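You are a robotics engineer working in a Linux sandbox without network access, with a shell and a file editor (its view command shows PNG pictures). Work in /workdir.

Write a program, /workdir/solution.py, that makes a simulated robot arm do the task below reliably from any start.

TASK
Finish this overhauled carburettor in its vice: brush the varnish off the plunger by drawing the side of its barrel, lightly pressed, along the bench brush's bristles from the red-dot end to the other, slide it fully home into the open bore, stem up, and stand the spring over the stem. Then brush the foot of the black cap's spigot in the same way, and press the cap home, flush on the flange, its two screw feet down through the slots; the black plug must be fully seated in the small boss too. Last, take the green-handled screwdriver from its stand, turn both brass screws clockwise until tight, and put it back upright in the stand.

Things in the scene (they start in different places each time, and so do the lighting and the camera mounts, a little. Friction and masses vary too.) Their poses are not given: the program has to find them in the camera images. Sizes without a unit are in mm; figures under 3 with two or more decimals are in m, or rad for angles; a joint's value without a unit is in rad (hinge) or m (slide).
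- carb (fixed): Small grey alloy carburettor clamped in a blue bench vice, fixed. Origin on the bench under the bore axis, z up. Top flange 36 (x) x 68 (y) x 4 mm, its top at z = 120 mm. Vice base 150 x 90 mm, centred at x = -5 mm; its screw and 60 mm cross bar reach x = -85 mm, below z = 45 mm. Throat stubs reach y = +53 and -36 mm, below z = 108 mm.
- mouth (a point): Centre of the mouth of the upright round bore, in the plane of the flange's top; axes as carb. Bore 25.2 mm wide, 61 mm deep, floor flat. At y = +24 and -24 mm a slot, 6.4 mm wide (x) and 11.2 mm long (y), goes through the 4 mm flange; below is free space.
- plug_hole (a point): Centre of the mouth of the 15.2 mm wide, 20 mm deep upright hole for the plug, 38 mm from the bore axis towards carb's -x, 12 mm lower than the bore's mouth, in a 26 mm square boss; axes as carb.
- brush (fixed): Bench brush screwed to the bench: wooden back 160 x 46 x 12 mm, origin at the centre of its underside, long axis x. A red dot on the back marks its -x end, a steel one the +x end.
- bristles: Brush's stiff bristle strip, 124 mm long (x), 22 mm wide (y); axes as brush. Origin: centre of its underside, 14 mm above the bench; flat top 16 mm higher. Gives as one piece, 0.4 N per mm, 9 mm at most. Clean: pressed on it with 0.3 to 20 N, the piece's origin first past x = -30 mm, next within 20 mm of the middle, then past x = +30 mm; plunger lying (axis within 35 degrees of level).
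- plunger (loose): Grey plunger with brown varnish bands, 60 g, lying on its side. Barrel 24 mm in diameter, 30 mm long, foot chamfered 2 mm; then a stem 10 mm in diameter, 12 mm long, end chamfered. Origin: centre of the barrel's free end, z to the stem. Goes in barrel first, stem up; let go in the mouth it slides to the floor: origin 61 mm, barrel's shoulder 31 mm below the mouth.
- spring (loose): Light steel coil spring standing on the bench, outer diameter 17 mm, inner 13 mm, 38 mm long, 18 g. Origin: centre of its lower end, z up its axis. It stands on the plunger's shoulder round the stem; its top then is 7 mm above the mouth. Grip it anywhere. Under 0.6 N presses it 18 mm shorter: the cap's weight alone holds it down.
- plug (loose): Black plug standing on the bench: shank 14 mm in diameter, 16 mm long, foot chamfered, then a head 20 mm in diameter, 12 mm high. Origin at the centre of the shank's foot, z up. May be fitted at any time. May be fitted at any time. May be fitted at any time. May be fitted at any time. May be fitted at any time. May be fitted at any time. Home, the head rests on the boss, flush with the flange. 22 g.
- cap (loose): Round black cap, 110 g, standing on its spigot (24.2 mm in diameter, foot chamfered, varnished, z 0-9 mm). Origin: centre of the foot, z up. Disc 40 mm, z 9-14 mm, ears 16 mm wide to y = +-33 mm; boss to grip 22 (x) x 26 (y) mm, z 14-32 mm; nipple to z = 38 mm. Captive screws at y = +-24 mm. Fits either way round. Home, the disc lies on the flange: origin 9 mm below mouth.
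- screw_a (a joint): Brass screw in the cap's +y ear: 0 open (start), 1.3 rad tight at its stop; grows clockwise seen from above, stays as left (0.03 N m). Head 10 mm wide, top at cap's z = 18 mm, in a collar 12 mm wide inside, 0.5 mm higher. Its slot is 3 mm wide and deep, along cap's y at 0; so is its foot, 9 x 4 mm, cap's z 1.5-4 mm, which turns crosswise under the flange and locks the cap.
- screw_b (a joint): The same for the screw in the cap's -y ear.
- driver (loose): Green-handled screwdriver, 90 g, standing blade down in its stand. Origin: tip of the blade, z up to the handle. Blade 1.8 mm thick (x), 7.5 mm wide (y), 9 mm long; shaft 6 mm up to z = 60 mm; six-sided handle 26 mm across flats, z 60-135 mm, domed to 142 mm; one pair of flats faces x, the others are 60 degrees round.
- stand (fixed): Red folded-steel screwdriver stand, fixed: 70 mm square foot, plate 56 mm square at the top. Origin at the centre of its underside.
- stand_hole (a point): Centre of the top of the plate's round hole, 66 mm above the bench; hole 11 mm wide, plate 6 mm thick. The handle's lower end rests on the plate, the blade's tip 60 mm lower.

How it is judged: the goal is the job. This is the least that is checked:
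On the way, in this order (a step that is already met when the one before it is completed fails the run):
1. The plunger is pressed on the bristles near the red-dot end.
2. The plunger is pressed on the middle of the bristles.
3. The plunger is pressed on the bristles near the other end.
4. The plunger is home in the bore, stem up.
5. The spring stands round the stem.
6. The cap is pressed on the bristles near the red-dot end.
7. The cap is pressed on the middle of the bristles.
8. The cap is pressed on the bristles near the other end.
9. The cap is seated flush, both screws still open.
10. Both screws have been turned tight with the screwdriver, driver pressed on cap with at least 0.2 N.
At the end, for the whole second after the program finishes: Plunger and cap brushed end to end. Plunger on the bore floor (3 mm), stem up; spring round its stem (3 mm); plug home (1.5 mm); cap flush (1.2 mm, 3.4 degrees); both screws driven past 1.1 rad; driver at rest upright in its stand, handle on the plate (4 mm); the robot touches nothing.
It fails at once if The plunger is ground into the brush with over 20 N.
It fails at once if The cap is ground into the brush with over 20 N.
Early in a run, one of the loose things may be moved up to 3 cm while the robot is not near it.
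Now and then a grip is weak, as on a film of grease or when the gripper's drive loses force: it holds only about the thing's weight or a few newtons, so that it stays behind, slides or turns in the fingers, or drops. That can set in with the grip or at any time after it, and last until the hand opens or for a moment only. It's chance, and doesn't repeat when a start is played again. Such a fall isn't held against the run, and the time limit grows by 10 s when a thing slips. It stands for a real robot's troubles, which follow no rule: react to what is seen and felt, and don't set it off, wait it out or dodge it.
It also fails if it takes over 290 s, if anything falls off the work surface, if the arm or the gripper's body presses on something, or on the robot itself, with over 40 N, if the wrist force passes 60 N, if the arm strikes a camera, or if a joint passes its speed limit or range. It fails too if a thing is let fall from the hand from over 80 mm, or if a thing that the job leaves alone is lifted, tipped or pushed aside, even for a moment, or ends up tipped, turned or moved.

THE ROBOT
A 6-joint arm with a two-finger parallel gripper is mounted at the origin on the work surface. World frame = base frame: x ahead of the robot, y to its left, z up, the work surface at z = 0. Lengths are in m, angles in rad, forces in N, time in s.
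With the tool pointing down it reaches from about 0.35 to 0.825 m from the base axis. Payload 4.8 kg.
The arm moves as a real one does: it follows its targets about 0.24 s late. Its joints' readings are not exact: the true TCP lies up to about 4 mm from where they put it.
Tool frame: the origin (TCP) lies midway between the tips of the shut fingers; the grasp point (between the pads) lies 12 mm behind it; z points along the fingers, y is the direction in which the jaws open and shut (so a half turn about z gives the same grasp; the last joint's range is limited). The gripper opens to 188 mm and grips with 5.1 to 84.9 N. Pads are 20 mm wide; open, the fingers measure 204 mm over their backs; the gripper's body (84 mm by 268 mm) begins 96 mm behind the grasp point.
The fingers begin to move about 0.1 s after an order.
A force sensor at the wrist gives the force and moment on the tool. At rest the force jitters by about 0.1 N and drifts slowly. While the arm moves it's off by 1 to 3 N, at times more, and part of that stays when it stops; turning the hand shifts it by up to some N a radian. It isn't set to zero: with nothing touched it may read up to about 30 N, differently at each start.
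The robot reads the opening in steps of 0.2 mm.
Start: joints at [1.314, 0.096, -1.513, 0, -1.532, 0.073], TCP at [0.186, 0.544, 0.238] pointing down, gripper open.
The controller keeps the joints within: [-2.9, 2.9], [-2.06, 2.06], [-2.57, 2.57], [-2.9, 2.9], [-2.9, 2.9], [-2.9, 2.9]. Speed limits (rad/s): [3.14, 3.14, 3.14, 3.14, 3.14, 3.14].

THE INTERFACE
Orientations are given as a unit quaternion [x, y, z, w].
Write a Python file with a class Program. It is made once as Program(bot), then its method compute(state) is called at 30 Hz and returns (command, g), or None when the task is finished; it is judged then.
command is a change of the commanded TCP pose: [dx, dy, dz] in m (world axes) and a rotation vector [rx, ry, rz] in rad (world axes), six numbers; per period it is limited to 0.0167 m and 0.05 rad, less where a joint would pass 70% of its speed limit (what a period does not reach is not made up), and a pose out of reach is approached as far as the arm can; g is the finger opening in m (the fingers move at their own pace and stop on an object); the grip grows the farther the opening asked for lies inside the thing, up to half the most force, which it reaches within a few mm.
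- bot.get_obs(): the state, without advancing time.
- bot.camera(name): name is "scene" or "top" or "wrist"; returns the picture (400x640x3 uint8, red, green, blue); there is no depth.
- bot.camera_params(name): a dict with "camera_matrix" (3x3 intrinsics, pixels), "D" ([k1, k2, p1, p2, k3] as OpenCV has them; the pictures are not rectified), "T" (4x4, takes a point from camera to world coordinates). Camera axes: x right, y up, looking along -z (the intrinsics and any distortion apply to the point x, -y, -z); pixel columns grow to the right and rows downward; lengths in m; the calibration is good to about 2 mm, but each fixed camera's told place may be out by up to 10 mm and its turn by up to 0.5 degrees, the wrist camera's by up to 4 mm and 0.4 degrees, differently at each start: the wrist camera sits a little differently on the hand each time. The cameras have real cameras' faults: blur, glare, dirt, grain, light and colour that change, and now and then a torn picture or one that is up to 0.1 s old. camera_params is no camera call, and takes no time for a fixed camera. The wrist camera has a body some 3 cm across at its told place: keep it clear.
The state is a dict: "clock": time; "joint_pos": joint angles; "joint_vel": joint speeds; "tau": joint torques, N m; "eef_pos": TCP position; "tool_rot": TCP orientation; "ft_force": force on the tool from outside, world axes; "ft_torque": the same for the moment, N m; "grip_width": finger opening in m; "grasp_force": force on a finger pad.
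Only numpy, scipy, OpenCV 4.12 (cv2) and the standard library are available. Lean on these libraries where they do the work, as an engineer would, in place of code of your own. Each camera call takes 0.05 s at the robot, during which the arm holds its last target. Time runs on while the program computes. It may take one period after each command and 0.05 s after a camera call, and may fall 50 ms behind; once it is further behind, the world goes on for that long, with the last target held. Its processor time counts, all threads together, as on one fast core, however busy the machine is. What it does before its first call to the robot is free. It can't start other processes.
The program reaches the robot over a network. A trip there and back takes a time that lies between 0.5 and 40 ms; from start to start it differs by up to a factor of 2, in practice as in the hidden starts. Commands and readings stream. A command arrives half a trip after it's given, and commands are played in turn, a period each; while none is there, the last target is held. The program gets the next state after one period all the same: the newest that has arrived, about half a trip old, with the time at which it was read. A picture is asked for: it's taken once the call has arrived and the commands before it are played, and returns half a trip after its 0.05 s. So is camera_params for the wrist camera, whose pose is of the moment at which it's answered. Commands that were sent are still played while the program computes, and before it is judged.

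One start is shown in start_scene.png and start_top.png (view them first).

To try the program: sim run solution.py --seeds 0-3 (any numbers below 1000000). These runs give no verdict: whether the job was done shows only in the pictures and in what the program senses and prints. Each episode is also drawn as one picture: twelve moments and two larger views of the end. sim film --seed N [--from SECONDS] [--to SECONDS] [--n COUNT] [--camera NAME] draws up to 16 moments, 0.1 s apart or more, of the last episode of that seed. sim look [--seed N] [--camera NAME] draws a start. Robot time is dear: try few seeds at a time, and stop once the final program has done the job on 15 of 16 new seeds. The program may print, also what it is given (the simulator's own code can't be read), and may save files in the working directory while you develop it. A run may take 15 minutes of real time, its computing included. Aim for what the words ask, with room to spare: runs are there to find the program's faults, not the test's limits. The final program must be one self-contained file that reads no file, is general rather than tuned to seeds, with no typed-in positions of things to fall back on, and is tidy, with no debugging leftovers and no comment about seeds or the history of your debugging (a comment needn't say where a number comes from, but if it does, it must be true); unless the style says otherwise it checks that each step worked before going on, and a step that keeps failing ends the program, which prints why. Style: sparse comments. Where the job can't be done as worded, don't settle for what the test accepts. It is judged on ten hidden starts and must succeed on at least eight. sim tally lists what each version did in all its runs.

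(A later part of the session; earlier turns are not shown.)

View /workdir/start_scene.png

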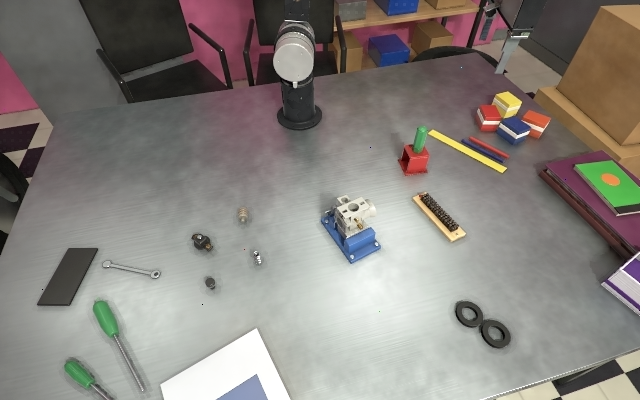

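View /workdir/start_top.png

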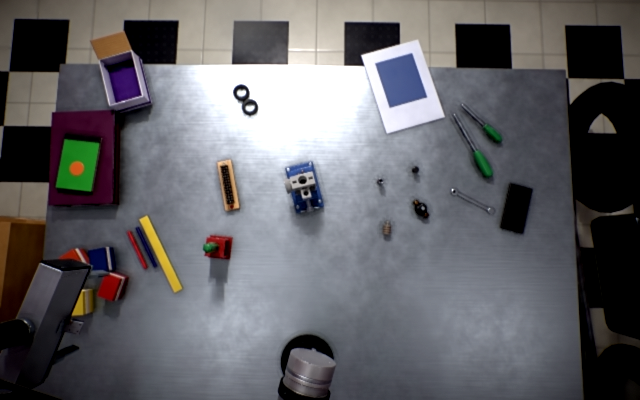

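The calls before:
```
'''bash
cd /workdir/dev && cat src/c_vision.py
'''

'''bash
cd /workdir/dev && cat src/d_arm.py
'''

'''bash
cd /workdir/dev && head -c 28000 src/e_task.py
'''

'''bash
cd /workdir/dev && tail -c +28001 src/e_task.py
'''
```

```text
# ---------------------------------------------------------------- vision

GAMMA = 2.2
MIX = np.array([[0.3, 0.4, 0.3], [1.5, 0, -1.5], [-1.1, 2.2, -1.1]], np.float32)


class Camera:
    def __init__(self, params):
        self.K = np.array(params["camera_matrix"])
        self.maps = cv2.initUndistortRectifyMap(self.K, np.array(params["D"]), None, self.K, (640, 400), cv2.CV_32FC1)
        self.mount = np.array(params["T"]) @ np.diag([1.0, -1, -1, 1])

    def pixels(self, points):
        return points[:, :2] / points[:, 2:] * self.K.diagonal()[:2] + self.K[:2, 2]


class View:
    """The median of a few pictures, rectified and balanced on the grey bench."""

    def __init__(self, camera, frames, tool=np.eye(4), width=None):
        self.camera, self.tool, self.width = camera, tool, width
        self.hand = None if width is None else gripper(width)
        a, b, c = frames
        raw = np.maximum(np.minimum(a, b), np.minimum(np.maximum(a, b), c))
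        smooth = cv2.medianBlur(raw, 3)
        raw = np.where(cv2.absdiff(raw, smooth) > 45, smooth, raw).astype(np.float32)
        rgb = cv2.remap(raw, *camera.maps, cv2.INTER_CUBIC, borderMode=cv2.BORDER_REPLICATE)
        sample = raw[:320:6, ::6].reshape(-1, 3) + 1
        sample = sample[sample.max(1) <= max(245, np.percentile(sample.max(1), 20))]
        self.rgb = rgb / np.median(sample / sample.mean(1, keepdims=True), axis=0)
        mixed = cv2.transform(self.rgb, MIX)
        self.features = cv2.GaussianBlur(mixed / (cv2.blur(mixed[..., 0], (61, 61))[..., None] + 15), (0, 0), 0.6)
        self.light = cv2.GaussianBlur(cv2.pow(np.maximum(mixed[..., 0], 1) / 255, GAMMA), (0, 0), 0.6)
        self.responses, self.gradient, self.load = {}, None, None

    @property
    def eye(self):
        return self.tool @ self.camera.mount

    def ground(self, uv, z):
        ray = self.eye[:3, :3] @ inv(self.camera.K) @ [uv[0], uv[1], 1]
        return self.eye[:3, 3] + ray * (z - self.eye[2, 3]) / ray[2]

    def pixels(self, points):
        return self.camera.pixels(apply(inv(self.eye), np.atleast_2d(points)))

    def sample(self, uv, image=None):
        uv = uv.astype(np.float32)
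        return cv2.remap(self.features if image is None else image, uv[..., 0], uv[..., 1], cv2.INTER_LINEAR,
                         borderMode=cv2.BORDER_REPLICATE)

    def edges(self, shape, T):
        """Points, pixels, outward normals and cues of the edges that this view should show."""
        rows = shape.edges(T)
        p = apply(T, rows[:, :3])
        uv = self.camera.pixels(p)
        tangent, outward = (self.camera.pixels(p + 1e-4 * rows[:, i:i + 3] @ T[:3, :3].T) - uv for i in (3, 6))
        normal = tangent[:, ::-1] * [1, -1] / (norm(tangent, axis=1)[:, None] + 1e-12)
        normal *= np.where((normal * outward).sum(1) < 0, -1, 1)[:, None]
        keep = (abs(uv - [320, 200]) < [314, 194]).all(1)
        if self.hand and shape is not FINGER:
            keep &= ~self.hand.blocks(self.camera.mount[:3, 3], apply(self.camera.mount, p), 1)
        if self.load and shape in (CARB, SCREW_HEAD):
            to_load = inv(self.load[1]) @ self.camera.mount
            keep &= ~self.load[0].blocks(to_load[:3, 3], apply(to_load, p), 1)
        return rows[keep, :3], uv[keep], normal[keep], rows[keep, 9].astype(int)

    def match(self, shape, T, reach):
        """For each edge sample: where the picture has that edge, and how clearly."""
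        p, uv, normal, cue = self.edges(shape, T)
        if not len(p):
            return p, uv, normal, np.zeros(0)
        steps = np.arange(-np.ceil(2 * reach) - 2, np.ceil(2 * reach) + 3) / 2
        line = uv[:, None] + steps[:, None] * normal[:, None]
        side = normal[:, None, ::-1] * [1, -1]
        profile, light = (sum(self.sample(line + k * side, image) for k in (-1, 0, 1)) / 3 for image in (None, self.light))
        # Blur acts on linear light, so only there does a brightness edge stay in its place.
        profile[..., 0] = light / (1.2 * GAMMA * (light.mean(1, keepdims=True) + 0.006))
        slope, steps = profile[:, 2:] - profile[:, :-2], steps[1:-1]
        r = np.where(cue[:, None] == ANY, norm(slope, axis=2), np.einsum("nkc,nc->nk", slope, CUES[cue]))
        peak = (r[:, 1:-1] >= r[:, :-2]) & (r[:, 1:-1] > r[:, 2:]) & (r[:, 1:-1] > 0)
        clear = peak * r[:, 1:-1] / np.hypot(r[:, 1:-1], 0.05)
        k = (clear * np.exp(-0.5 * (steps[1:-1] / reach) ** 2)).argmax(1)
        i = np.arange(len(k))
        a, b, c = r[i, k], r[i, k + 1], r[i, k + 2]
        shift = steps[k + 1] + np.clip(0.25 * (a - c) / np.minimum(a - 2 * b + c, -1e-9), -0.25, 0.25)
        return p, uv + shift[:, None] * normal, normal, clear[i, k]

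    def score(self, shape, T):
        """Share of the shape's edges that the picture shows where pose T puts them."""
        T = inv(self.eye) @ T
        p, found, _, clear = self.match(shape, T, 1.5)
        miss = norm(self.camera.pixels(apply(T, p)) - found, axis=1)
        return float((clear * np.exp(-0.5 * (miss / 0.9) ** 2)).sum() / max(len(p), 15))

    def in_sight(self, shape, T):
        T = inv(self.eye) @ T
        return len(self.edges(shape, T)[0]) > 0.8 * len(shape.edges(T))

    def response(self, cue, sector):
        if self.gradient is None:
            soft = cv2.GaussianBlur(self.features, (0, 0), 0.7)
            self.gradient = [cv2.Sobel(soft, -1, dx, 1 - dx, scale=1 / 8) for dx in (1, 0)]
        key = cue, sector % (8 if cue == ANY else 16)
        if key not in self.responses:
            c, s = np.cos(sector * PI / 8), np.sin(sector * PI / 8)
            across, lengthwise = (cv2.addWeighted(self.gradient[0], a, self.gradient[1], b, 0) for a, b in ((c, s), (-s, c)))
            if cue == ANY:
                across, lengthwise = (cv2.sqrt(cv2.transform(g * g, np.ones((1, 3)))) for g in (across, lengthwise))
            else:
                across, lengthwise = (cv2.transform(g, CUES[cue][None]) for g in (across, lengthwise))
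            r = across / cv2.sqrt(across * across + 4 * lengthwise * lengthwise + 0.05 ** 2)
            self.responses[key] = cv2.copyMakeBorder(r, *[MARGIN] * 4, cv2.BORDER_CONSTANT)
        return self.responses[key]

    def scan(self, shape, poses, radius, count=4):
        """The best of the poses, each slid over the bench by up to `radius`."""
        found = []
        for T in poses:
            relative = inv(self.eye) @ T
            p, uv, normal, cue = self.edges(shape, relative)
            if len(p) < 10:
                continue
            centre = apply(T, p.mean(0))
            r = min(MARGIN, int(radius * self.camera.K[0, 0] / norm(centre - self.eye[:3, 3])) + 1)
            total = np.zeros((2 * r + 1, 2 * r + 1), np.float32)
            sectors = np.rint(heading(normal.T) * 8 / PI).astype(int)
            for (u, v), c, s in zip((np.rint(uv).astype(int) + MARGIN - r).tolist(), cue.tolist(), sectors.tolist()):
                total += self.response(c, s)[v:v + 2 * r + 1, u:u + 2 * r + 1]
            for _ in range(1 if len(poses) > count else count):
                _, best, _, where = cv2.minMaxLoc(total)
                cv2.circle(total, where, 5, 0, -1)
                moved = self.ground(self.pixels(centre)[0] + where - r, centre[2])
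                found.append((best / len(p), shifted(T, moved - centre)))
        return sorted(found, key=lambda f: -f[0])[:count]

    def spots(self, size=0.02):
        """Bench positions of small things that stand out from the bench."""
        block = int(size * self.camera.K[0, 0] / self.eye[2, 3]) | 1
        soft = cv2.GaussianBlur(self.features, (0, 0), 1)
        busy = cv2.GaussianBlur(sum(cv2.cornerMinEigenVal(f, block) for f in cv2.split(soft)), (0, 0), block / 4)
        v, u = np.nonzero((busy == cv2.dilate(busy, np.ones((2 * block, 2 * block)))) & (busy > 4 * np.median(busy)))
        order = np.argsort(-busy[v, u])
        points = np.array([self.ground(uv, 0.02) for uv in np.c_[u, v][order]]).reshape(-1, 3)
        if self.hand is None:
            return points
        return points[~self.hand.blocks(self.camera.mount[:3, 3], apply(inv(self.tool), points), 1)]


MARGIN = 90
FLAT, UPRIGHT = (5 * MM, 5 * MM, 0, 0, 0, 0.2), (5 * MM, 5 * MM, 2 * MM, 0, 0, 0.2)


def adjust(sights, relative, spread, reaches, seeds=None):
    """Parameters x, about `spread` in size, for which the poses relative(x) fit the (view, shape) sights."""
    spread = np.array(spread, float)
    x = np.zeros(len(spread))
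    for reach in reaches:
        matches = [view.match(shape, T, reach) for (view, shape), T in zip(sights, seeds or relative(x * spread))]
        seeds = None

        def residuals(x):
            misses = [((view.camera.pixels(apply(T, p)) - found) * normal).sum(1)
                      for (view, _), T, (p, found, normal, _) in zip(sights, relative(x * spread), matches)]
            miss = np.concatenate(misses) / (0.3 * reach)
            clear = np.concatenate([m[3] for m in matches])
            return np.r_[0.3 * reach * clear * np.sign(miss) * np.sqrt(np.log1p(miss ** 2)), x]

        x = least_squares(residuals, x, method="lm", xtol=1e-3, ftol=1e-3, max_nfev=8 * (len(x) + 1)).x
    return x * spread


def refine(shape, T, views, spread=UPRIGHT, reaches=(3, 2, 1.5)):
    """Score and pose of the shape near T; `spread` is along and about the world's axes."""
    free = np.flatnonzero(spread)
    centre = pose(apply(T, shape.middle))
    local, eyes = inv(centre) @ T, [inv(v.eye) for v in views]

    def placed(x):
        full = np.zeros(6)
        full[free] = x
        return centre @ twist(full) @ local

    T = placed(adjust([(v, shape) for v in views], lambda x: eyes @ placed(x), np.array(spread)[free], reaches))
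    return np.mean([v.score(shape, T) for v in views]), T


def locate(shape, poses, views, radius, spread=UPRIGHT, count=3):
    """Search round the poses in the last view, then fit in all of them."""
    fits = [refine(shape, T, views, spread) for _, T in views[-1].scan(shape, poses, radius, count)]
    return max(fits, key=lambda f: f[0], default=(0, poses[0]))


def locate_in_hand(shape, held, view, pivots):
    """Score and pose, in the tool, of a part that may have slid or pivoted between the pads."""
    pivot = pose((0, 0, apply(inv(held), -6 * MM * UP)[2]))
    across = inv(held)[:3, 1]
    pivot = pivot @ pose(yaw=heading(across) - PI / 2)
    to_camera = inv(view.camera.mount)

    def placed(x, start):
        return start @ pivot @ pose((x[0], 0, x[1]), 0, x[2]) @ inv(pivot)

    starts = [(slide, 0) for slide in (0, -4, 4, -9, 9)] + [(0, tilt) for tilt in (-0.12, 0.12, -0.3, 0.3) if pivots]
    spread = (1.5 * MM, MM, 0.1) if pivots else (0.05 * MM, 3 * MM, 0.001)
    fits = []
    for slide, tilt in starts:
        start = placed((0, slide * MM, tilt), held)
        T = placed(adjust([(view, shape)], lambda x: [to_camera @ placed(x, start)], spread, (3, 1.5)), start)
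        fits.append((view.score(shape, view.tool @ T) - 0.25 * abs(tilt) - 0.012 * abs(slide), T))
    return max(fits, key=lambda f: f[0])


def calibrate(views, carb):
    """Fit the wrist camera's mount and the carburettor's pose together; the fingertips fix the scale."""
    camera = views[0].camera
    mount, tools = camera.mount, [inv(v.tool) for v in views]
    fingers = [(v, pose((0, side * v.width / 2, 0))) for v in views for side in (-1, 1)]

    def relative(x):
        back = inv(mount @ twist(x[:6]))
        grown = np.diag([1 + x[10], 1 + x[10], 1, 1])  # bright metal looks a little too wide
        return [back @ T @ carb @ pose(x[6:9], x[9]) @ grown for T in tools] + [back @ T for _, T in fingers]

    seeds = [inv(v.eye) @ locate(CARB, [carb], [v], 0.012, count=2)[1] for v in views]
    x = adjust([(v, CARB) for v in views] + [(v, FINGER) for v, _ in fingers], relative,
               [3 * MM] * 3 + [0.005] * 3 + [5 * MM] * 3 + [0.1, 0.02], (10, 4, 3, 2, 1.5), seeds)
    camera.mount = mount @ twist(x[:6])
    return carb @ pose(x[6:9], x[9])
```

```text
# ---------------------------------------------------------------- arm

SHOULDER, UPPER_ARM, FOREARM, HAND, ELBOW_SIDE, WRIST_SIDE = 0.2438, 0.3863, 0.5368, 0.3692, 0.0108, -0.0526
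JOINT_RANGE = np.array([2.75, 1.9, 2.47, 2.75, 2.3, 2.75])
REACH = 0.3, 0.83
OVERHEAD = 0.073  # this far behind a thing, the wrist camera is straight above it
STIFFNESS, FIRM_GRIP, KNOCK = 4000, 25, 24


def spin(axis, angles):
    return Rotation.from_rotvec(np.outer(angles, np.eye(3)[axis])).as_matrix()


def forward(q):
    base = spin(2, q[:, 0])
    fore = base @ spin(1, q[:, 1] - q[:, 2]) @ spin(2, q[:, 3])
    T = np.tile(np.eye(4), (len(q), 1, 1))
    T[:, :3, :3] = fore @ spin(1, -q[:, 4]) @ spin(2, q[:, 5] + PI)
    T[:, :3, 3] = (base @ [0, ELBOW_SIDE, SHOULDER] + base @ spin(1, q[:, 1]) @ (UPPER_ARM * UP)
                   + fore @ [0, WRIST_SIDE, FOREARM] + HAND * T[:, :3, 2])
    return T


def joints(T):
    """Elbow-up joint angles for tool poses; a pose out of reach gets angles out of range."""
    T = np.reshape(T, (-1, 4, 4))
    wrist = T[:, :3, 3] - HAND * T[:, :3, 2] - SHOULDER * UP
    q4 = np.zeros(len(T))
    for _ in range(8):
        ahead, side = -WRIST_SIDE * np.sin(q4), ELBOW_SIDE + WRIST_SIDE * np.cos(q4)
        radius = np.sqrt(np.maximum(wrist[:, 0] ** 2 + wrist[:, 1] ** 2 - side ** 2, 1e-6))
        q1, length = heading(wrist.T) - np.arctan2(side, radius), np.hypot(FOREARM, ahead)
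        cosine = (radius ** 2 + wrist[:, 2] ** 2 - UPPER_ARM ** 2 - length ** 2) / (2 * UPPER_ARM * length)
        bend = np.arccos(np.clip(cosine, -1, 1))
        q2 = np.arctan2(radius, wrist[:, 2]) - np.arctan2(length * np.sin(bend), UPPER_ARM + length * np.cos(bend))
        q3 = np.arctan2(ahead, FOREARM) - bend
        M = (spin(2, q1) @ spin(1, q2 - q3)).transpose(0, 2, 1) @ T[:, :3, :3]
        q4 = np.arctan2(M[:, 1, 2], M[:, 0, 2])
    q5 = -np.arccos(np.clip(M[:, 2, 2], -1, 1))
    q = np.c_[q1, q2, q3, q4, q5, np.arctan2(-M[:, 2, 1], M[:, 2, 0])]
    q[(bend < 0.35) | (q5 > -0.3)] = 9
    return q


def box(low, high):
    return np.array([low, high]) * MM


HAND_BOXES = [box((-42, -134, -200), (42, 134, -108)), box((50, -38, -225), (96, 8, -180)),
              box((-50, -50, -400), (50, 50, -200))]


def clearance(T, boxes, cloud):
    """Least distance from boxes fixed to the tool to the points and to the bench."""
    local = apply(inv(T), cloud)
    gaps = []
    for low, high in boxes:
        outside = np.maximum(np.maximum(low - local, local - high), 0)
        gaps += [norm(outside, axis=1).min(initial=1), T[2, 3] + np.minimum(T[2, :3] * low, T[2, :3] * high).sum()]
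    return min(gaps)


def between(A, B):
    return np.r_[B[:3, 3] - A[:3, 3], cv2.Rodrigues(B[:3, :3] @ A[:3, :3].T)[0][:, 0]]


def moved(T, change):
    T = T.copy()
    T[:3, :3] = cv2.Rodrigues(change[3:])[0] @ T[:3, :3]
    T[:3, 3] += change[:3]
    return T


def ease(seconds, ramp=0.4):
    """Progress per period of a move that would take `seconds` at its top speed."""
    cruise = max(round(seconds * RATE + 0.5), 5)
    speed = np.convolve(np.ones(cruise), np.hanning(min(round(ramp * RATE), cruise + 4) + 2)[1:-1])
    return np.cumsum(speed) / speed.sum()


class Mishap(Exception):
    """A step did not work; it may be tried again."""


class Arm:
    def __init__(self, bot):
        self.bot, self.state = bot, bot.get_obs()
        self.aim, self.opening = self.tool, self.state["grip_width"]
        self.camera = Camera(bot.camera_params("wrist"))
        self.camera.mount = inv(self.tool) @ self.camera.mount
        self.wrenches, self.obstacles = deque(maxlen=6), {}
        self.part = self.held = None
        self.wary, self.unloaded = False, self.state["ft_force"]

    def sense(self, state):
        self.state = state
        self.wrenches.append(np.r_[state["ft_force"], state["ft_torque"]])

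    @property
    def tool(self):
        T = pose(self.state["eef_pos"])
        T[:3, :3] = Rotation.from_quat(self.state["tool_rot"]).as_matrix()
        return T

    def wrench(self, n=6):
        return np.mean(list(self.wrenches)[-n:], axis=0)

    def cloud(self, without=()):
        return np.vstack([np.zeros((0, 3))] + [c for name, c in self.obstacles.items() if name not in without])

    def step(self, T):
        if self.part and self.state["grip_width"] < self.part.width - 6 * MM:
            raise Mishap(f"the {self.part.name} has left the fingers")
        if self.part and self.wary and self.state["grasp_force"] < FIRM_GRIP:
            raise Mishap(f"the grip on the {self.part.name} has slackened")
        if norm(self.wrench(2)[:3] - self.unloaded) > KNOCK:
            yield from self.back_off()
            raise Mishap("the hand has run into something")
        command, self.aim = between(self.aim, T), T
        yield command, self.opening

    def back_off(self):
        start, change = self.aim, between(self.aim, shifted(self.tool, 15 * MM * UP))
        for u in np.minimum(np.arange(1, RATE) / 5, 1):
            T = moved(start, u * change)
            command, self.aim = between(self.aim, T), T
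            yield command, self.opening

    def wait(self, seconds):
        for _ in range(round(seconds * RATE)):
            yield from self.step(self.aim)

    def glide(self, goal, speed=0.25):
        start, change = self.aim, between(self.aim, goal)
        if abs(change).max() > 1e-5:
            for u in ease(max(norm(change[:3]) / speed, norm(change[3:]) / 1.4)):
                yield from self.step(moved(start, u * change))

    def rise(self, height, speed=0.25):
        yield from self.glide(shifted(self.aim, height * UP), speed)

    def rest(self):
        yield from self.wait(0.3)
        recent = deque(maxlen=4)
        for _ in range(RATE):
            recent.append(self.tool)
            if len(recent) == 4 and (abs(between(recent[0], recent[-1])) < [0.25 * MM] * 3 + [0.001] * 3).all():
                return
            yield from self.wait(1 / RATE)

    def settle(self, tolerance=0.4 * MM):
        """Wait in free space until the hand is where it is aimed, taking up any lasting offset."""
        goal = self.aim
        yield from self.rest()
        for i in range(1, 3 * RATE):
            error = between(goal, self.tool)
            if norm(error[:2]) < tolerance and abs(error[2]) < 2 * tolerance and norm(error[3:]) < 0.004:
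                return
            if i % RATE == 0:
                self.aim = moved(self.aim, 0.5 * error)
            yield from self.step(goal)

    def choose(self, options, costs=None):
        """Index of the cheapest option (a list of tool poses) that is in range and clear of things."""
        options = np.array(options)
        q = joints(options).reshape(len(options), -1, 6)
        margin = np.minimum((JOINT_RANGE - abs(q)).min((1, 2)), -q[..., 2].max(1) - 0.55)
        cost = abs(q[:, 0] - self.state["joint_pos"]).max(1) + 3 * np.maximum(0.25 - margin, 0)
        cost = cost + (0 if costs is None else np.array(costs))
        cloud, best = self.cloud(), (6 * MM, None)
        for i in np.argsort(cost):
            if margin[i] > 0 and abs(np.diff(q[i], axis=0)).max(initial=0) < 2.5:
                gap = min(clearance(T, HAND_BOXES, cloud) for T in options[i])
                if gap > 12 * MM:
                    return i
                best = max(best, (gap, i), key=lambda b: b[0])
        if best[1] is None:
            raise Mishap("no pose is in reach and clear of things")
        return best[1]

    def travel(self, goal):
        """Up, across in joint space and down, as low as the things on the bench allow."""
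        half = self.opening / MM / 2 + 14
        boxes = HAND_BOXES + [box((-12, -half, -108), (12, half, 0))]
        if self.part:
            corners = apply(self.held, np.vstack([s[0] for s in self.part.shape.solids]))
            boxes.append((corners.min(0), corners.max(0)))
        cloud, heights = self.cloud(), np.array([self.aim[2, 3], goal[2, 3]])

        def path(u):
            T = forward(q[0] + np.outer(u, q[1] - q[0]))
            T[:, 2, 3] = z[0] + u * (z[1] - z[0])
            return T

        lowest = 0.05 + (boxes[-1][1][2] if self.part else 0)
        for level in np.arange(max(heights.min(), lowest), 0.4, 0.015):
            z = np.maximum(heights, level)
            ends = [shifted(T, h * UP) for T, h in zip((self.aim, goal), z - heights)]
            q = joints(ends)
            if abs(q).max() < PI and all(clearance(T, boxes, cloud) > 14 * MM for T in path(np.linspace(0, 1, 14))):
                break
        else:
            raise Mishap("there is no clear path")
        probe = path(np.linspace(0, 1, 14))
        rates = 13 * np.array([between(a, b) for a, b in zip(probe, probe[1:])])
        seconds = max(norm(rates[:, :3], axis=1).max() / 0.4, norm(rates[:, 3:], axis=1).max() / 1.4,
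                      abs(q[1] - q[0]).max() / 1.7, 0.25)
        yield from self.glide(ends[0])
        for T in path(ease(seconds)):
            yield from self.step(T)
        yield from self.glide(goal)

    def press(self, depth, force, speed=10 * MM, pause=0.5):
        """Go down by `depth` or until pushed back by `force`; returns the force that is left at rest."""
        zero, start = self.wrench(), self.aim
        for travelled in np.linspace(0, depth, int(depth / speed * RATE) + 2)[1:]:
            yield from self.step(shifted(start, -travelled * UP))
            if (self.wrench(2) - zero)[2] > force:
                spare = self.tool[2, 3] - self.aim[2, 3] - force / STIFFNESS
                yield from self.step(shifted(self.aim, max(spare, 0) * UP))
                break
        yield from self.wait(pause)
        return (self.wrench() - zero)[2]

    def fingers(self, opening):
        self.opening = opening
        yield from self.wait(0.3 + abs(self.state["grip_width"] - opening) / 0.24)

    def release(self):
        self.part, self.wary = None, False
        yield from self.fingers(self.state["grip_width"] + 14 * MM)

    def look(self):
        yield from self.rest()
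        before = self.tool
        frames = [self.bot.camera("wrist") for _ in range(3)]
        self.sense(self.bot.get_obs())
        view = View(self.camera, frames, moved(before, between(before, self.tool) / 2), self.state["grip_width"])
        view.load = self.part and (self.part.shape, self.held)
        return view

    def look_at(self, point, height, yaw=None, back=0.0):
        """Look from above the point, the hand turned as near to `yaw` as it can be and `back` behind it."""
        turns = np.arange(-PI, PI, PI / 12)
        yaw = facing(self.aim) if yaw is None else yaw
        poses = [hand((point[0], point[1], height), yaw + t) @ pose((-back, 0, 0)) for t in turns]
        yield from self.travel(poses[self.choose([[T] for T in poses], 3 * abs(turns))])
        return (yield from self.look())
```

```text
# ---------------------------------------------------------------- task

ROUND = np.arange(-PI, PI, PI / 12)
NUDGES = [(0, 0), (1.5, 0), (-1.5, 0), (0, 1.5), (0, -1.5)]
BRISTLE_RATE, BRUSH_FORCE = 0.4 / MM, 1.8
SCREW_STOP, WIND_UP = 1.3, 0.95


@dataclass(eq=False)
class Part:
    name: str
    shape: Shape
    held_shape: Shape
    width: float
    grip_height: float
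    least_score: float
    lying: tuple = None  # on its side: the axis' height, and where along it to grip
    turns: tuple = None  # the only yaws at which it can be gripped standing
    guesses: list = field(default_factory=list)
    last_seen: np.ndarray = None
    source: np.ndarray = None
    disturbed: bool = False
    brushed: bool = False

    def look(self, lying):
        return LYING_DRIVER if lying and self.shape is DRIVER else self.shape

    def poses(self, p, base, lying):
        """How it may rest round the point p, on a surface at height `base`."""
        if lying:
            return [pose((p[0], p[1], base + self.lying[0] * MM), a, PI / 2) @ pose(-self.shape.middle * UP)
                    for a in np.arange(0, 2 * PI, PI / 16)]
        yaws = np.arange(0, 2 * PI / len(self.turns), PI / 18) if self.turns else [0]
        return [pose((p[0], p[1], base), a) for a in yaws]


def in_reach(p):
    return (p[..., 0] > 0.15) & (abs(norm(p[..., :2], axis=-1) - np.mean(REACH)) < np.ptp(REACH) / 2)


def is_lying(T):
    return T[2, 2] < 0.5


def colour_patches(view, colour, z):
    """Bench positions within reach of patches of a colour, the largest first."""
    r, g, b = cv2.split(cv2.GaussianBlur(view.rgb, (0, 0), 1.2))
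    total = r + g + b + 20
    mask = {"blue": (b - r > 0.13 * total) & (b > g),
            "green": (g - np.maximum(r, b) > 0.06 * total),
            "tan": (r - b > 0.07 * total) & (r - g > 0.3 * (g - b)) & (g - b > 0.3 * (r - g))}[colour]
    mask = cv2.morphologyEx(mask.astype(np.uint8), cv2.MORPH_CLOSE, np.ones((11, 11)))
    _, _, stats, centres = cv2.connectedComponentsWithStats(mask)
    points = [(s[4], view.ground(c, z)) for s, c in zip(stats[1:], centres[1:]) if s[4] > 25]
    return [p for _, p in sorted(points, key=lambda a: -a[0]) if in_reach(p)]


def redness(view, points):
    return view.sample(view.pixels(points)[None])[0] @ -CUES[RED]


def slot_angle(view, screw):
    """How far the screw has turned clockwise, from the dark line across its head."""
    angles = np.arange(0, PI, PI / 36)
    grid = np.array(list(product((-0.5, 0, 0.5), (-3.5, -2.75, -2, 2, 2.75, 3.5), (-0.5,)))) * MM
    points = np.vstack([apply(screw @ pose(yaw=-a), grid) for a in angles])
    light = view.sample(view.pixels(points).reshape(len(angles), -1, 2))[..., 0].mean(1)
    return wrap(np.angle(-light @ np.exp(2j * angles)) / 2 - SCREW_STOP / 2, PI) + SCREW_STOP / 2


class Job(Arm):
    def __init__(self, bot):
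        super().__init__(bot)
        self.plunger = Part("plunger", PLUNGER, HELD_PLUNGER, 23.5 * MM, 18.5, 0.33, (11.7, 18.5))
        self.spring = Part("spring", SPRING, SPRING, 16.5 * MM, 27, 0.4, (8.2, 32))
        self.cap = Part("cap", CAP, CAP, 22 * MM, 19, 0.38, turns=(PI / 2, -PI / 2))
        self.plug = Part("plug", PLUG, PLUG_HEAD, 19.5 * MM, 18.5, 0.5, (9.7, 19))
        self.driver = Part("driver", DRIVER, HELD_DRIVER, 26 * MM, 65, 0.45, (13, 85),
                           tuple(PI / 6 + np.arange(6) * PI / 3))
        self.carb = self.brush = self.stand = None
        self.clutter = np.zeros((0, 3))
        self.screws = {24: 0.0, -24: 0.0}  # the loose ones: place along the cap's y, and angle

    def run(self):
        steps = [("finding the fixtures", self.find_fixtures), ("finding the parts", self.find_parts),
                 ("the plunger", self.fit_plunger), ("the spring", self.fit_spring), ("the cap", self.fit_cap),
                 ("the plug", self.fit_plug), ("the screws", self.tighten_screws)]
        for name, step in steps:
            for attempt in range(8):
                try:
                    if attempt:
                        yield from self.recover()
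                    yield from step()
                    break
                except Mishap as why:
                    print(f"{self.state['clock']:.0f} s, {name}: {why}")
            else:
                print(f"Stopped: {name} keeps failing.")
                return
        print(f"Done after {self.state['clock']:.0f} s.")

    def recover(self):
        """Empty the hand: a part that is still in it goes back to where it came from."""
        part, self.part, self.wary = self.part, None, False
        yield from self.wait(0.4)
        if part is None:
            return
        part.disturbed, part.last_seen = True, self.tool[:3, 3]
        away = abs(between(part.source, self.aim))
        if self.state["grip_width"] < part.width - 5 * MM:
            part.guesses = part.guesses if norm(away[:2]) < 0.03 and away[2] < 0.07 else []
            self.opening = part.width + 20 * MM
            yield from self.rise(30 * MM)
            return
        self.part = part
        yield from self.put_down()

    def put_down(self):
        part, self.wary = self.part, False
        away = abs(between(part.source, self.aim))
        if norm(away[:2]) > MM or away[2] > 50 * MM or norm(away[3:]) > 0.02:
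            if part is self.driver and not is_lying(part.guesses[0]):
                return (yield from self.return_driver(strict=False))
            yield from self.travel(shifted(part.source, 18 * MM * UP))
        yield from self.rest()
        yield from self.press(max(self.aim[2, 3] - part.source[2, 3], 0) + MM, 4, 20 * MM)
        yield from self.release()
        self.remember(part, part.guesses[0])

    # ---- finding things

    @property
    def bench(self):
        return self.carb[2, 3]

    def find_fixture(self, shape, colour, z, yaws, height):
        for name in ("scene", "top"):
            overview = View(Camera(self.bot.camera_params(name)), [self.bot.camera(name) for _ in range(3)])
            for p in colour_patches(overview, colour, z)[:3]:
                view = yield from self.look_at(p, height, heading(p))
                score, T = locate(shape, [pose((p[0], p[1], 0), a) for a in yaws], [view], 0.06)
                note("fixture", colour, score, T, p)
                if score > 0.42:
                    return T, view
        raise Mishap(f"the {colour} fixture is not to be seen")

    def find_fixtures(self):
        stand, stand_view = yield from self.find_fixture(STAND, "green", 0.105, np.arange(0, PI / 2, 0.1), 0.2)
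        self.aim = self.tool
        brush, brush_view = yield from self.find_fixture(BRUSH, "tan", 0.012, np.arange(0, PI, 0.07), 0.2)
        carb, view = yield from self.find_fixture(CARB, "blue", 0.03, np.arange(0, 2 * PI, 0.1), 0.22)
        self.obstacles.update(vice=apply(carb, VICE.cloud()), stand=apply(stand, STAND.cloud()),
                              brush=apply(brush, BRUSH.cloud()))
        self.remember(self.driver, stand @ offset(z=6))
        views, yaw = [view], facing(self.aim)
        for turn, back in ((1.3, 0), (0, OVERHEAD), (-1.3, 0)):
            views.append((yield from self.look_at(carb[:3, 3], 0.145, yaw + turn, back)))
        self.carb = calibrate(views, carb)
        note("calib", [v.score(CARB, self.carb) for v in views], self.carb, self.camera.mount)
        if np.mean([v.score(CARB, self.carb) for v in views]) < 0.45:
            raise Mishap("the views of the carburettor disagree")
        stand[2, 3] = brush[2, 3] = self.bench
        self.stand = locate(STAND, [stand], [stand_view], 0.015, FLAT)[1]
        self.remember(self.driver, self.stand @ offset(z=6))
        brush = locate(BRUSH, [brush], [brush_view], 0.015, FLAT)[1]
        dots = [redness(brush_view, apply(brush, at(circle(4, x=x, n=8), 12))).mean() for x in (-71, 71)]
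        note("dots", dots, brush)
        self.brush = brush @ pose(yaw=0 if dots[0] > dots[1] else PI)

    def stations(self, near):
        points = [0.57 * np.array([np.cos(a), np.sin(a), 0]) for a in np.arange(-1.1, 1.2, 0.55)]
        return sorted(points, key=lambda p: norm(p[:2] - near[:2]))

    def survey(self, point):
        """A view of the bench round the point, and the small things in it that are not fixtures."""
        self.opening = 0.188
        view = yield from self.look_at(point, 0.21, heading(point))
        spots = view.spots()
        keep = in_reach(spots)
        for shape, T in ((VICE, self.carb), (BRUSH, self.brush), (STAND, self.stand)):
            keep &= ~shape.blocks(apply(inv(T), view.eye[:3, 3]), apply(inv(T), spots), 1.1)
        self.clutter = np.vstack([self.clutter, spots[keep][:24]])
        return view, spots[keep][:24]

    def stances(self, part):
        return [False, True] if part.disturbed and part.lying else [part is self.plunger]

    def candidates(self, part, view, spots, near):
        """Poses at the spots that look like the part; the likeliest, and nearest, first."""
        fits = []
        for lying in self.stances(part):
            rough = [view.scan(part.look(lying), part.poses(p, self.bench, lying), 0.022 + part.shape.middle[2] * lying / 3, 1)
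                     for p in spots]
            rough = [T for _, T in sorted(sum(rough, []), key=lambda f: -f[0]) if view.in_sight(part.shape, T)]
            fits += [refine(part.look(lying), T, [view], FLAT) for T in rough[:4]]
        fits.sort(key=lambda f: 0.7 * norm(f[1][:2, 3] - near[:2]) - f[0])
        note("survey", part.name, [list(f) for f in fits])
        poses = []
        for score, T in fits:
            if score > 0.65 * part.least_score and all(norm((T - other)[:2, 3]) > 0.03 for other in poses):
                poses.append(T)
        return poses

    def find_parts(self):
        fixtures = np.vstack([self.obstacles[name] for name in ("vice", "brush", "stand")])
        free = [p for p in self.stations(self.carb[:, 3]) if norm(fixtures - p, axis=1).min() > 0.1]
        missing, found = [self.cap, self.plug, self.plunger, self.spring], []
        for point in free:
            view, spots = yield from self.survey(point)
            for part in list(missing):
                part.last_seen = np.mean(found or [point], axis=0)
                guesses = self.candidates(part, view, spots, part.last_seen)
                if guesses:
                    self.remember(part, *guesses)
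                    missing.remove(part)
                    found.append(apply(guesses[0], part.shape.middle))
                    spots = spots[norm((spots - found[-1])[:, :2], axis=1) > 0.042]
            if len(missing) < 2:
                return
        raise Mishap("not to be seen: " + ", ".join(part.name for part in missing))

    def remember(self, part, T, *others):
        part.guesses = [T, *others]
        self.obstacles[part.name] = apply(T, part.shape.cloud())

    def measure(self, part, T):
        """The part's pose from two close views, or None if it is not near T."""
        self.remember(part, T, *part.guesses[1:])
        self.opening, centre = 0.08, apply(T, part.shape.middle)
        base = self.bench if is_lying(T) else T[2, 3]
        height = max(self.obstacles[part.name][:, 2].max() + 0.022, self.bench + 0.06)
        yaw = heading(centre) if is_lying(T) else facing(np.matmul(*self.best_grasp(part, T)))
        views = [(yield from self.look_at(centre, height, yaw, OVERHEAD))]
        on_bench = base < self.bench + 0.004
        stances = self.stances(part) if on_bench else [False]
        fits = [locate(part.look(lying), part.poses(centre, base, lying), views, 0.042, FLAT) for lying in stances]
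        note("first", part.name, [list(f) for f in fits])
        if max(f[0] for f in fits) < 0.7 * part.least_score:
            return None
        centre = apply(max(fits, key=lambda f: f[0])[1], part.shape.middle)
        views.append((yield from self.look_at(centre, height)))
        spread = FLAT if on_bench or part is self.driver else UPRIGHT
        score, T = max((locate(part.look(is_lying(T)), [T], views[::-1], 0.004, spread) for _, T in fits),
                       key=lambda f: f[0])
        note("second", part.name, score, T, show=[(v, part.shape, T) for v in views])
        if part is self.driver and not is_lying(T):
            self.stand = refine(STAND, self.stand, views, FLAT)[1]
        return T if score > part.least_score else None

    def find(self, part):
        for point in [None, part.last_seen] + self.stations(self.carb[:, 3] if part.last_seen is None else part.last_seen)[:3]:
            if point is not None:
                view, spots = yield from self.survey(point)
                others = self.cloud([part.name, "vice", "brush", "stand"])
                spots = spots[cKDTree(others[:, :2]).query(spots[:, :2])[0] > 8 * MM]
                part.guesses = self.candidates(part, view, spots, point)[:2]
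            while part.guesses:
                T = yield from self.measure(part, part.guesses[0])
                if T is not None:
                    self.remember(part, T, *part.guesses[1:])
                    return T
                del part.guesses[0], self.obstacles[part.name]
            part.disturbed = True
        raise Mishap(f"the {part.name} is not to be found")

    # ---- handling

    def grasps(self, part, T):
        """Pairs of the part's pose and the tool's pose on it; a lying part is gripped at 45 degrees."""
        if is_lying(T):
            height, where = part.lying
            G = hand(((height - 9.5) * MM, 0, where * MM), 0, -PI / 4)
            ends = [T] + [T @ offset(z=38) @ pose(yaw=PI, pitch=PI)] * (part is self.spring)
            return [(end, G @ pose(yaw=a)) for end in ends for a in (0, PI)]
        G = hand((0, 0, part.grip_height * MM), 0, -PI / 4 if part is self.plunger and not part.brushed else 0)
        if part.turns:
            return [(T, pose(yaw=a) @ G) for a in part.turns]
        return [(T @ pose(yaw=a), G) for a in ROUND]

    def best_grasp(self, part, T):
        options = self.grasps(part, T)
        others, half = self.cloud([part.name]), part.width / MM / 2 + 22
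        jaws = [box((-10, -half, -100), (10, half, -12))]
        costs = [5 * (clearance(T @ G, jaws, others) < 2 * MM) + 2 * (G[0, 0] < 0 and is_lying(T))
                 + 0.5 * abs(wrap(facing(T @ G) - heading(T[:, 3]))) for T, G in options]
        return options[self.choose([[T @ G] for T, G in options], costs)]

    def pick(self, part):
        T = yield from self.find(part)
        try:
            grasp = self.best_grasp(part, T)
        except Mishap:
            if not is_lying(T):
                raise
            yield from self.shift(part, T)
            grasp = self.best_grasp(part, (yield from self.find(part)))
        yield from self.grip(part, *grasp)
        yield from self.check_hold(trust=False)

    def shift(self, part, T):
        """Lay a part, with a grip from straight above, where the slanting grip has room."""
        height, where = part.lying
        grips = [hand(((height - 4) * MM, 0, where * MM), 0, -PI / 2) @ pose(yaw=a) for a in (0, PI)]
        G = grips[self.choose([[T @ G] for G in grips])]
        centre, slanting = (T @ offset(z=where))[:3, 3], self.grasps(part, T)[0][1]
        clutter = self.clutter[norm((self.clutter - centre)[:, :2], axis=1) > 0.04]
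        others = cKDTree(np.vstack([self.cloud([part.name]), clutter])[:, :2])
        points = [centre] + [centre + d for size in (100, 200) for d in at(circle(size, n=8), 0)]
        places = [pose(p, heading(p) + a, PI / 2) @ offset(z=-where) for p in points for a in (-0.6, 0, 0.6)
                  if others.query(p[:2])[0] > 0.055]
        if not places:
            raise Mishap(f"there is no room to lay the {part.name} down")
        place = places[self.choose([[P @ G, P @ slanting] for P in places], [10 * norm((P - T)[:3, 3]) for P in places])]
        yield from self.grip(part, T, G)
        part.source, part.guesses = place @ G, [place]
        yield from self.put_down()

    def grip(self, part, T, G):
        goal = T @ G
        self.opening = part.width + 20 * MM
        yield from self.travel(shifted(goal, (self.obstacles[part.name][:, 2].max() + 0.022 - goal[2, 3]) * UP))
        yield from self.glide(shifted(goal, 3 * MM * UP), 0.12)
        yield from self.settle(0.8 * MM)
        yield from self.press(3 * MM, 5, 15 * MM)
        yield from self.fingers(part.width - 9 * MM)
        self.held = inv(G)
        self.held[[0, 2], 3] = (inv(self.tool) @ T)[[0, 2], 3]
        note("grip", part.name, self.state["grip_width"], self.state["grasp_force"], self.held[:3, 3] - inv(G)[:3, 3])
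        if abs(self.state["grip_width"] - part.width) > 4.5 * MM:
            yield from self.release()
            del part.guesses[0], self.obstacles[part.name]
            raise Mishap(f"the fingers missed the {part.name}")
        if part.source is None or goal[2, 3] < 0.1:
            part.source = self.aim
        self.part, self.wary = part, True
        del self.obstacles[part.name], part.guesses[1:]
        yield from self.rise(15 * MM, 0.06)

    def check_hold(self, trust=True, strict=True):
        """Make sure that the part has not moved in the fingers."""
        view, part = (yield from self.look()), self.part
        shape = part.held_shape
        score, seen = locate_in_hand(shape, self.held, view, part in (self.plunger, self.cap))
        points, expected, _, _ = view.edges(shape, inv(self.camera.mount) @ self.held)
        shift = norm(view.pixels(apply(view.tool @ seen, points)) - expected, axis=1).mean()
        as_gripped = refine(shape, view.tool @ self.held, [view], (0.3 * MM, 0.3 * MM, 0, 0, 0, 0), (1.5,))[0]
        slipped = score > 0.4 and (score - as_gripped) * min(shift, 3) > 0.5
        change = inv(self.held) @ seen
        note("hold", part.name, as_gripped, score, shift, change[:3, 3], np.arccos(min(change[2, 2], 1)), self.state["grasp_force"], show=[(view, shape, view.tool @ seen)])
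        if part is self.plunger and score > 0.45 and shift < 6 and change[2, 2] > 0.97:
            slipped = False
            self.held = seen if trust else self.held
        elif slipped:
            self.held = seen
        if strict and (slipped or max(score, as_gripped) < 0.15):
            raise Mishap(f"the {part.name} has moved in the fingers")
        return view

    def scrub(self, part, contact, yaws):
        """Draw the part along the bristles; `contact` is the pose, in the part, of the spot that rubs."""
        tool, depth = inv(self.held @ contact), BRUSH_FORCE / BRISTLE_RATE
        top = self.brush @ pose((0, 0, 30 * MM - depth))
        options = [[top @ offset(x) @ pose(yaw=a) @ tool for x in (-50, 0, 50)] for a in yaws]
        start, _, end = options[self.choose(options, abs(np.cos(np.array(yaws))))]
        yield from self.travel(shifted(start, (depth + 8 * MM) * UP))
        yield from self.check_hold()
        zero = self.wrench()
        force = yield from self.press(depth + 7 * MM, 4, 15 * MM)
        for _ in range(3):
            note("brush", force, self.tool[2, 3] - start[2, 3])
            level = self.tool[2, 3] + np.clip((force - BRUSH_FORCE) / BRISTLE_RATE, -4 * MM, 4 * MM)
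            yield from self.rise(level - self.aim[2, 3], 15 * MM)
            if 0.8 < force < 3.2:
                break
            yield from self.wait(1)
            force = (self.wrench() - zero)[2]
        else:
            raise Mishap("the bristles cannot be felt")
        yield from self.glide(shifted(end, (self.aim[2, 3] - start[2, 3]) * UP), 0.05)
        yield from self.wait(0.6)
        pressed = self.wrench()
        yield from self.rise(16 * MM, 0.04)
        yield from self.check_hold()
        note("brushed", (pressed - self.wrench())[2])
        if (pressed - self.wrench())[2] < 0.5:
            raise Mishap("the stroke ended off the bristles")
        part.brushed = True

    def insert(self, home, entry, yaws, hover=3 * MM, strict=True):
        """Lower the part, which meets the rim `entry` above its home, as far as the fingertips allow.

        Lets go, and returns whether the part was felt to stop at its home.
        """
        options = [home @ pose(yaw=a) @ inv(self.held) for a in yaws]
        tips = apply(inv(self.held), at(rect(20, 0), 0))[:, 2].min()
        stop = max(entry + 2 * MM - tips, 0)
        costs = [0.7 * abs(wrap(facing(T) - heading(T[:, 3]))) for T in options]
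        yaw = yaws[self.choose([[shifted(T, h * UP) for h in (entry + 0.03, stop)] for T in options], costs)]
        yield from self.travel(shifted(home @ pose(yaw=yaw) @ inv(self.held), (entry + hover + 15 * MM) * UP))
        view = yield from self.check_hold(strict=strict)
        if self.aim[2, 2] > -0.9 and self.part is not self.driver:
            score, carb = refine(CARB, self.carb, [view], (2 * MM, 2 * MM, 0.7 * MM, 0, 0, 0))
            note("carb", score, (carb - self.carb)[:3, 3], show=[(view, CARB, carb)])
            home = shifted(home, (carb - self.carb)[:3, 3] * (score > 0.4))
        for nudge in NUDGES:
            goal = home @ pose(yaw=yaw) @ offset(*nudge) @ inv(self.held)
            yield from self.glide(shifted(goal, (entry + hover) * UP), 0.08)
            yield from self.settle(0.5 * MM)
            if (yield from self.feel_down(goal[2, 3] + max(entry - 5 * MM, stop), 12 * MM)):
                self.wary = False
                yield from self.feel_down(goal[2, 3] + stop + 4 * MM * (stop == 0), 40 * MM)
                break
        else:
            raise Mishap(f"the {self.part.name} does not go in")
        if self.tool[2, 3] - goal[2, 3] > stop + 15 * MM:
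            raise Mishap(f"the {self.part.name} has stuck on its way in")
        force = (yield from self.press(8.5 * MM, 6)) if stop == 0 else 0
        seated = force > 3 and abs(self.tool[2, 3] - goal[2, 3]) < 1.3 * MM
        note("seat", force, seated)
        note("insert", self.part.name, nudge, self.tool[2, 3] - goal[2, 3] - stop, (self.tool - goal)[:2, 3])
        yield from self.release()
        return seated

    def feel_down(self, level, speed):
        """Go down to the level, giving way sideways to a chamfer; False if the way is blocked."""
        for _ in range(3):
            before = self.tool[2, 3]
            if self.aim[2, 3] > level:
                force = yield from self.press(self.aim[2, 3] - level, 8, speed, 0.3)
                note("feel", force, self.tool[2, 3] - level, (self.tool - self.aim)[:2, 3])
            if self.tool[2, 3] < level + 2 * MM:
                return True
            if before - self.tool[2, 3] < 0.5 * MM:
                break
            yield from self.glide(shifted(self.aim, (self.tool - self.aim)[:3, 3] * [1, 1, 0]))
        return False

    def inspect(self, home):
        """A slanting and an overhead view of a place on the carburettor."""
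        self.opening, views = 0.08, []
        for back in (0, OVERHEAD):
            views.append((yield from self.look_at(home[:3, 3], self.bench + 0.172, back=back)))
        return views

    def confirm(self, part, shape, home, play):
        """Check by eye that the part sits at its home; if not, it is to be picked up where it is."""
        views = yield from self.inspect(home)
        fits = [locate(shape, [home @ offset(z=z)], views, 0.004, (2 * MM, 2 * MM, 3 * MM, 0, 0, 0.05), 1) for z in (0, 6, 12)]
        score, T = max(fits, key=lambda f: f[0] - 8 * abs(f[1][2, 3] - home[2, 3]))
        note("inspect", part.name, [[s, (F - home)[:3, 3]] for s, F in fits], wrap(yaw_of(T) - yaw_of(home)), show=[(v, shape, T) for v in views])
        if score < 0.3:
            part.guesses, part.last_seen, part.disturbed = [], home[:3, 3], True
            raise Mishap(f"the {part.name} is not on the carburettor")
        self.remember(part, T)
        if norm((T - home)[:2, 3]) > play or T[2, 3] - home[2, 3] > 5 * MM:
            raise Mishap(f"the {part.name} is not home")

    def push_home(self, name, top):
        """Press with the shut fingertips on a part whose top belongs at the point `top`."""
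        self.opening = 0.0
        yield from self.travel(hand(top + 8 * MM * UP, facing(self.aim)))
        yield from self.settle(MM)
        force = yield from self.press(12 * MM, 10)
        proud = self.tool[2, 3] - top[2]
        note("push", force, proud)
        yield from self.rise(25 * MM)
        if force < 4 or proud > 1.8 * MM:
            raise Mishap(f"the {name} cannot be pressed home")

    # ---- the steps

    def plunger_is_home(self, home):
        slanting, overhead = yield from self.inspect(home)
        score, T = locate(STEM, [home], [overhead], 0.001, (0.7 * MM, 0.7 * MM, 0, 0, 0, 0), 1)
        heights = np.arange(0, 20, 1.0)
        scores = np.array([slanting.score(STEM, T @ offset(z=z)) for z in heights])
        note("stem", score, (T - home)[:2, 3], scores.round(2).tolist(), show=[(v, STEM, T) for v in (slanting, overhead)])
        return score > 0.25 and scores[heights > 5].max() < scores[heights < 4].max() + 0.35

    def fit_plunger(self):
        part, home = self.plunger, self.carb @ offset(z=59)
        lost_at_bore = part.brushed and not part.guesses and norm((part.last_seen - home[:3, 3])[:2]) < 0.04
        if lost_at_bore and (yield from self.plunger_is_home(home)):
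            return
        yield from self.pick(part)
        if not part.brushed:
            yield from self.scrub(part, pose((12 * MM, 0, 17 * MM), 0, -PI / 2), ROUND)
        yield from self.insert(home, 61 * MM, ROUND)
        part.guesses, part.last_seen, part.disturbed = [], home[:3, 3], True
        if not (yield from self.plunger_is_home(home)):
            raise Mishap("the plunger is not at the bottom of the bore")

    def fit(self, part, shape, home, play, place):
        """Pick, place and check a part, unless it fell into its place."""
        if not part.guesses and part.last_seen is not None and norm((part.last_seen - home[:3, 3])[:2]) < 0.03:
            yield from self.confirm(part, shape, home, play)
            return False
        yield from self.pick(part)
        seated = yield from place()
        yield from self.confirm(part, shape, home, play)
        return seated

    def fit_spring(self):
        home = self.carb @ offset(z=89)
        yield from self.fit(self.spring, SPRING_TOP, home, 2.8 * MM, lambda: self.insert(home, 31 * MM, ROUND))

    def fit_cap(self):
        home = self.carb @ offset(z=111)

        def place():
            if not self.cap.brushed:
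                yield from self.scrub(self.cap, np.eye(4), [0, PI, PI / 2, -PI / 2])
            return (yield from self.insert(home, 9 * MM, [0, PI], 10 * MM))

        if not (yield from self.fit(self.cap, CAP, home, 1.8 * MM, place)):
            yield from self.push_home("cap", home[:3, 3] + 38 * MM * UP)

    def fit_plug(self):
        home = self.carb @ offset(x=-38, z=92)

        def place():
            return self.insert(home, 16 * MM, [0, PI] if self.held[2, 2] < -0.9 else [0])

        if not (yield from self.fit(self.plug, PLUG_HEAD, home, 2 * MM, place)):
            yield from self.push_home("plug", home[:3, 3] + 28 * MM * UP)

    def return_driver(self, strict=True):
        home = self.stand @ offset(z=6)
        yaw = yaw_of(self.driver.source @ self.held) - yaw_of(home)
        yield from self.insert(home, 60 * MM, yaw + ROUND, strict=strict)
        self.remember(self.driver, self.tool @ self.held)
        self.driver.guesses = [pose(home[:3, 3], yaw_of(self.driver.guesses[0]))]

    def see_screw(self, y, view):
        """The screw head's pose; the cap has some play, so it is found anew each time."""
        screw = self.cap.guesses[0] @ offset(y=y, z=18)
        screw[2, 3] = self.bench + 129 * MM
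        score, T = locate(SCREW_HEAD, [screw], [view], 0.002, (MM, MM, 0, 0, 0, 0), 2)
        note("screw", score, (inv(screw) @ T)[:3, 3], slot_angle(view, T), show=[(view, SCREW_HEAD, T)])
        return T if score > 0.4 else screw
```

```text
    def enter_slot(self, y):
        """Stand the blade on the floor of the screw's slot; False if it stays on top of the head."""
        angle, tool = self.screws[y], inv(self.held)
        screw = self.carb @ offset(y=y, z=129)
        options = [[screw @ pose(yaw=flip - a) @ tool for a in (angle, 1.1, 2.25)] for flip in (0, PI)]
        goal = options[self.choose(options)][0]
        yield from self.travel(shifted(goal, 30 * MM * UP))
        view = yield from self.check_hold()
        goal = shifted(goal, (self.see_screw(y, view) - screw)[:3, 3])
        across = (screw @ pose(yaw=-angle))[:3, 0]
        for nudge in (0, 0.9, -0.9):
            yield from self.glide(shifted(goal, 2.5 * MM * UP + nudge * MM * across), 0.08)
            yield from self.settle(0.35 * MM)
            force = yield from self.press(9 * MM, 2.5, 9 * MM, 0.4)
            depth = goal[2, 3] - self.tool[2, 3]
            note("slot", nudge, force, depth, (self.tool - goal)[:2, 3])
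            if depth > 1.6 * MM:
                if force < 1.5 or depth > 4.5 * MM:
                    raise Mishap("the screwdriver gives way when it is pressed")
                return True
        yield from self.rise(30 * MM)
        return False

    def turn_screw(self, y):
        """Turn clockwise, pressing lightly, to the stop and on through the blade's wind-up; then read the slot."""
        start, axis = self.aim, pose((self.aim @ self.held)[:3, 3])
        floor, room = self.tool[2, 3], max(SCREW_STOP - self.screws[y], 0)
        turned, torques = 0.0, []
        zero, trace = self.wrench(), []
        while turned < room + WIND_UP and not (len(torques) > 20 and min(torques[-3:]) > np.median(torques) + 0.1):
            turned += (0.9 if turned < room + 0.4 else 0.5) / RATE
            sunk = np.clip(self.tool[2, 3] - floor, -3 * MM, 0)
            yield from self.step(shifted(axis @ pose(yaw=-turned) @ inv(axis) @ start, sunk * UP))
            torques.append(self.state["tau"][5])
            trace.append(np.r_[turned, (self.wrench(2) - zero)[2], torques[-1]])
        note("turn", np.array(trace)[::-10][::-1].round(2).tolist())
        yield from self.wait(0.3)
        yield from self.glide(axis @ pose(yaw=0.35) @ inv(axis) @ self.aim)
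        yield from self.rise(32 * MM, 0.08)
        view = yield from self.look()
        angle, before = slot_angle(view, self.see_screw(y, view)), self.screws[y]
        self.screws[y] = np.clip(angle, 0, SCREW_STOP)
        if angle > 1.21 or (before > 1 and abs(angle - before) < 0.1):
            del self.screws[y]
        elif angle < before + 0.1:
            raise Mishap("the screw has not turned")

    def blade_poses(self):
        """The handle's flats leave three ways for the blade to point; it shows against the red stand."""
        yield from self.rise(56 * MM, 0.12)
        yield from self.glide(self.aim @ offset(x=16))
        view = yield from self.look()
        poses = [self.held @ pose(yaw=a) for a in (0, PI / 3, -PI / 3)]
        note("blade", [view.score(BLADE, view.tool @ T) for T in poses], show=[(view, BLADE, view.tool @ T) for T in poses])
        return sorted(poses, key=lambda T: -view.score(BLADE, view.tool @ T))

    def tighten_screws(self):
        driver = self.driver
        if self.screws or not driver.guesses:
            yield from self.pick(driver)
            if self.held[2, 2] > -0.9:
                yield from self.return_driver()
                yield from self.pick(driver)
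            self.held, *others = yield from self.blade_poses()
            for _ in range(6):
                if self.screws:
                    y = next(iter(self.screws))
                    if (yield from self.enter_slot(y)):
                        yield from self.turn_screw(y)
                    elif len(others) == 2:
                        self.held = others.pop(0)
                    else:
                        raise Mishap("the blade does not find the slot")
            if self.screws:
                raise Mishap("a screw does not come tight")
            self.wary = False
            yield from self.return_driver(strict=False)
        self.opening = 0.08
        view = yield from self.look_at(self.stand[:3, 3], self.bench + 0.175)
        score, T = locate(DRIVER, driver.poses(self.stand[:, 3], self.bench + 6 * MM, False), [view], 0.004, FLAT)
        note("back", score, T)
        if score < driver.least_score:
            driver.guesses, driver.disturbed = [], True
            raise Mishap("the screwdriver is not upright in its stand")


class Program:
    def __init__(self, bot):
        self.job = Job(bot)
        self.steps = self.job.run()

    def compute(self, state):
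        self.job.sense(state)
        return next(self.steps, None)
```

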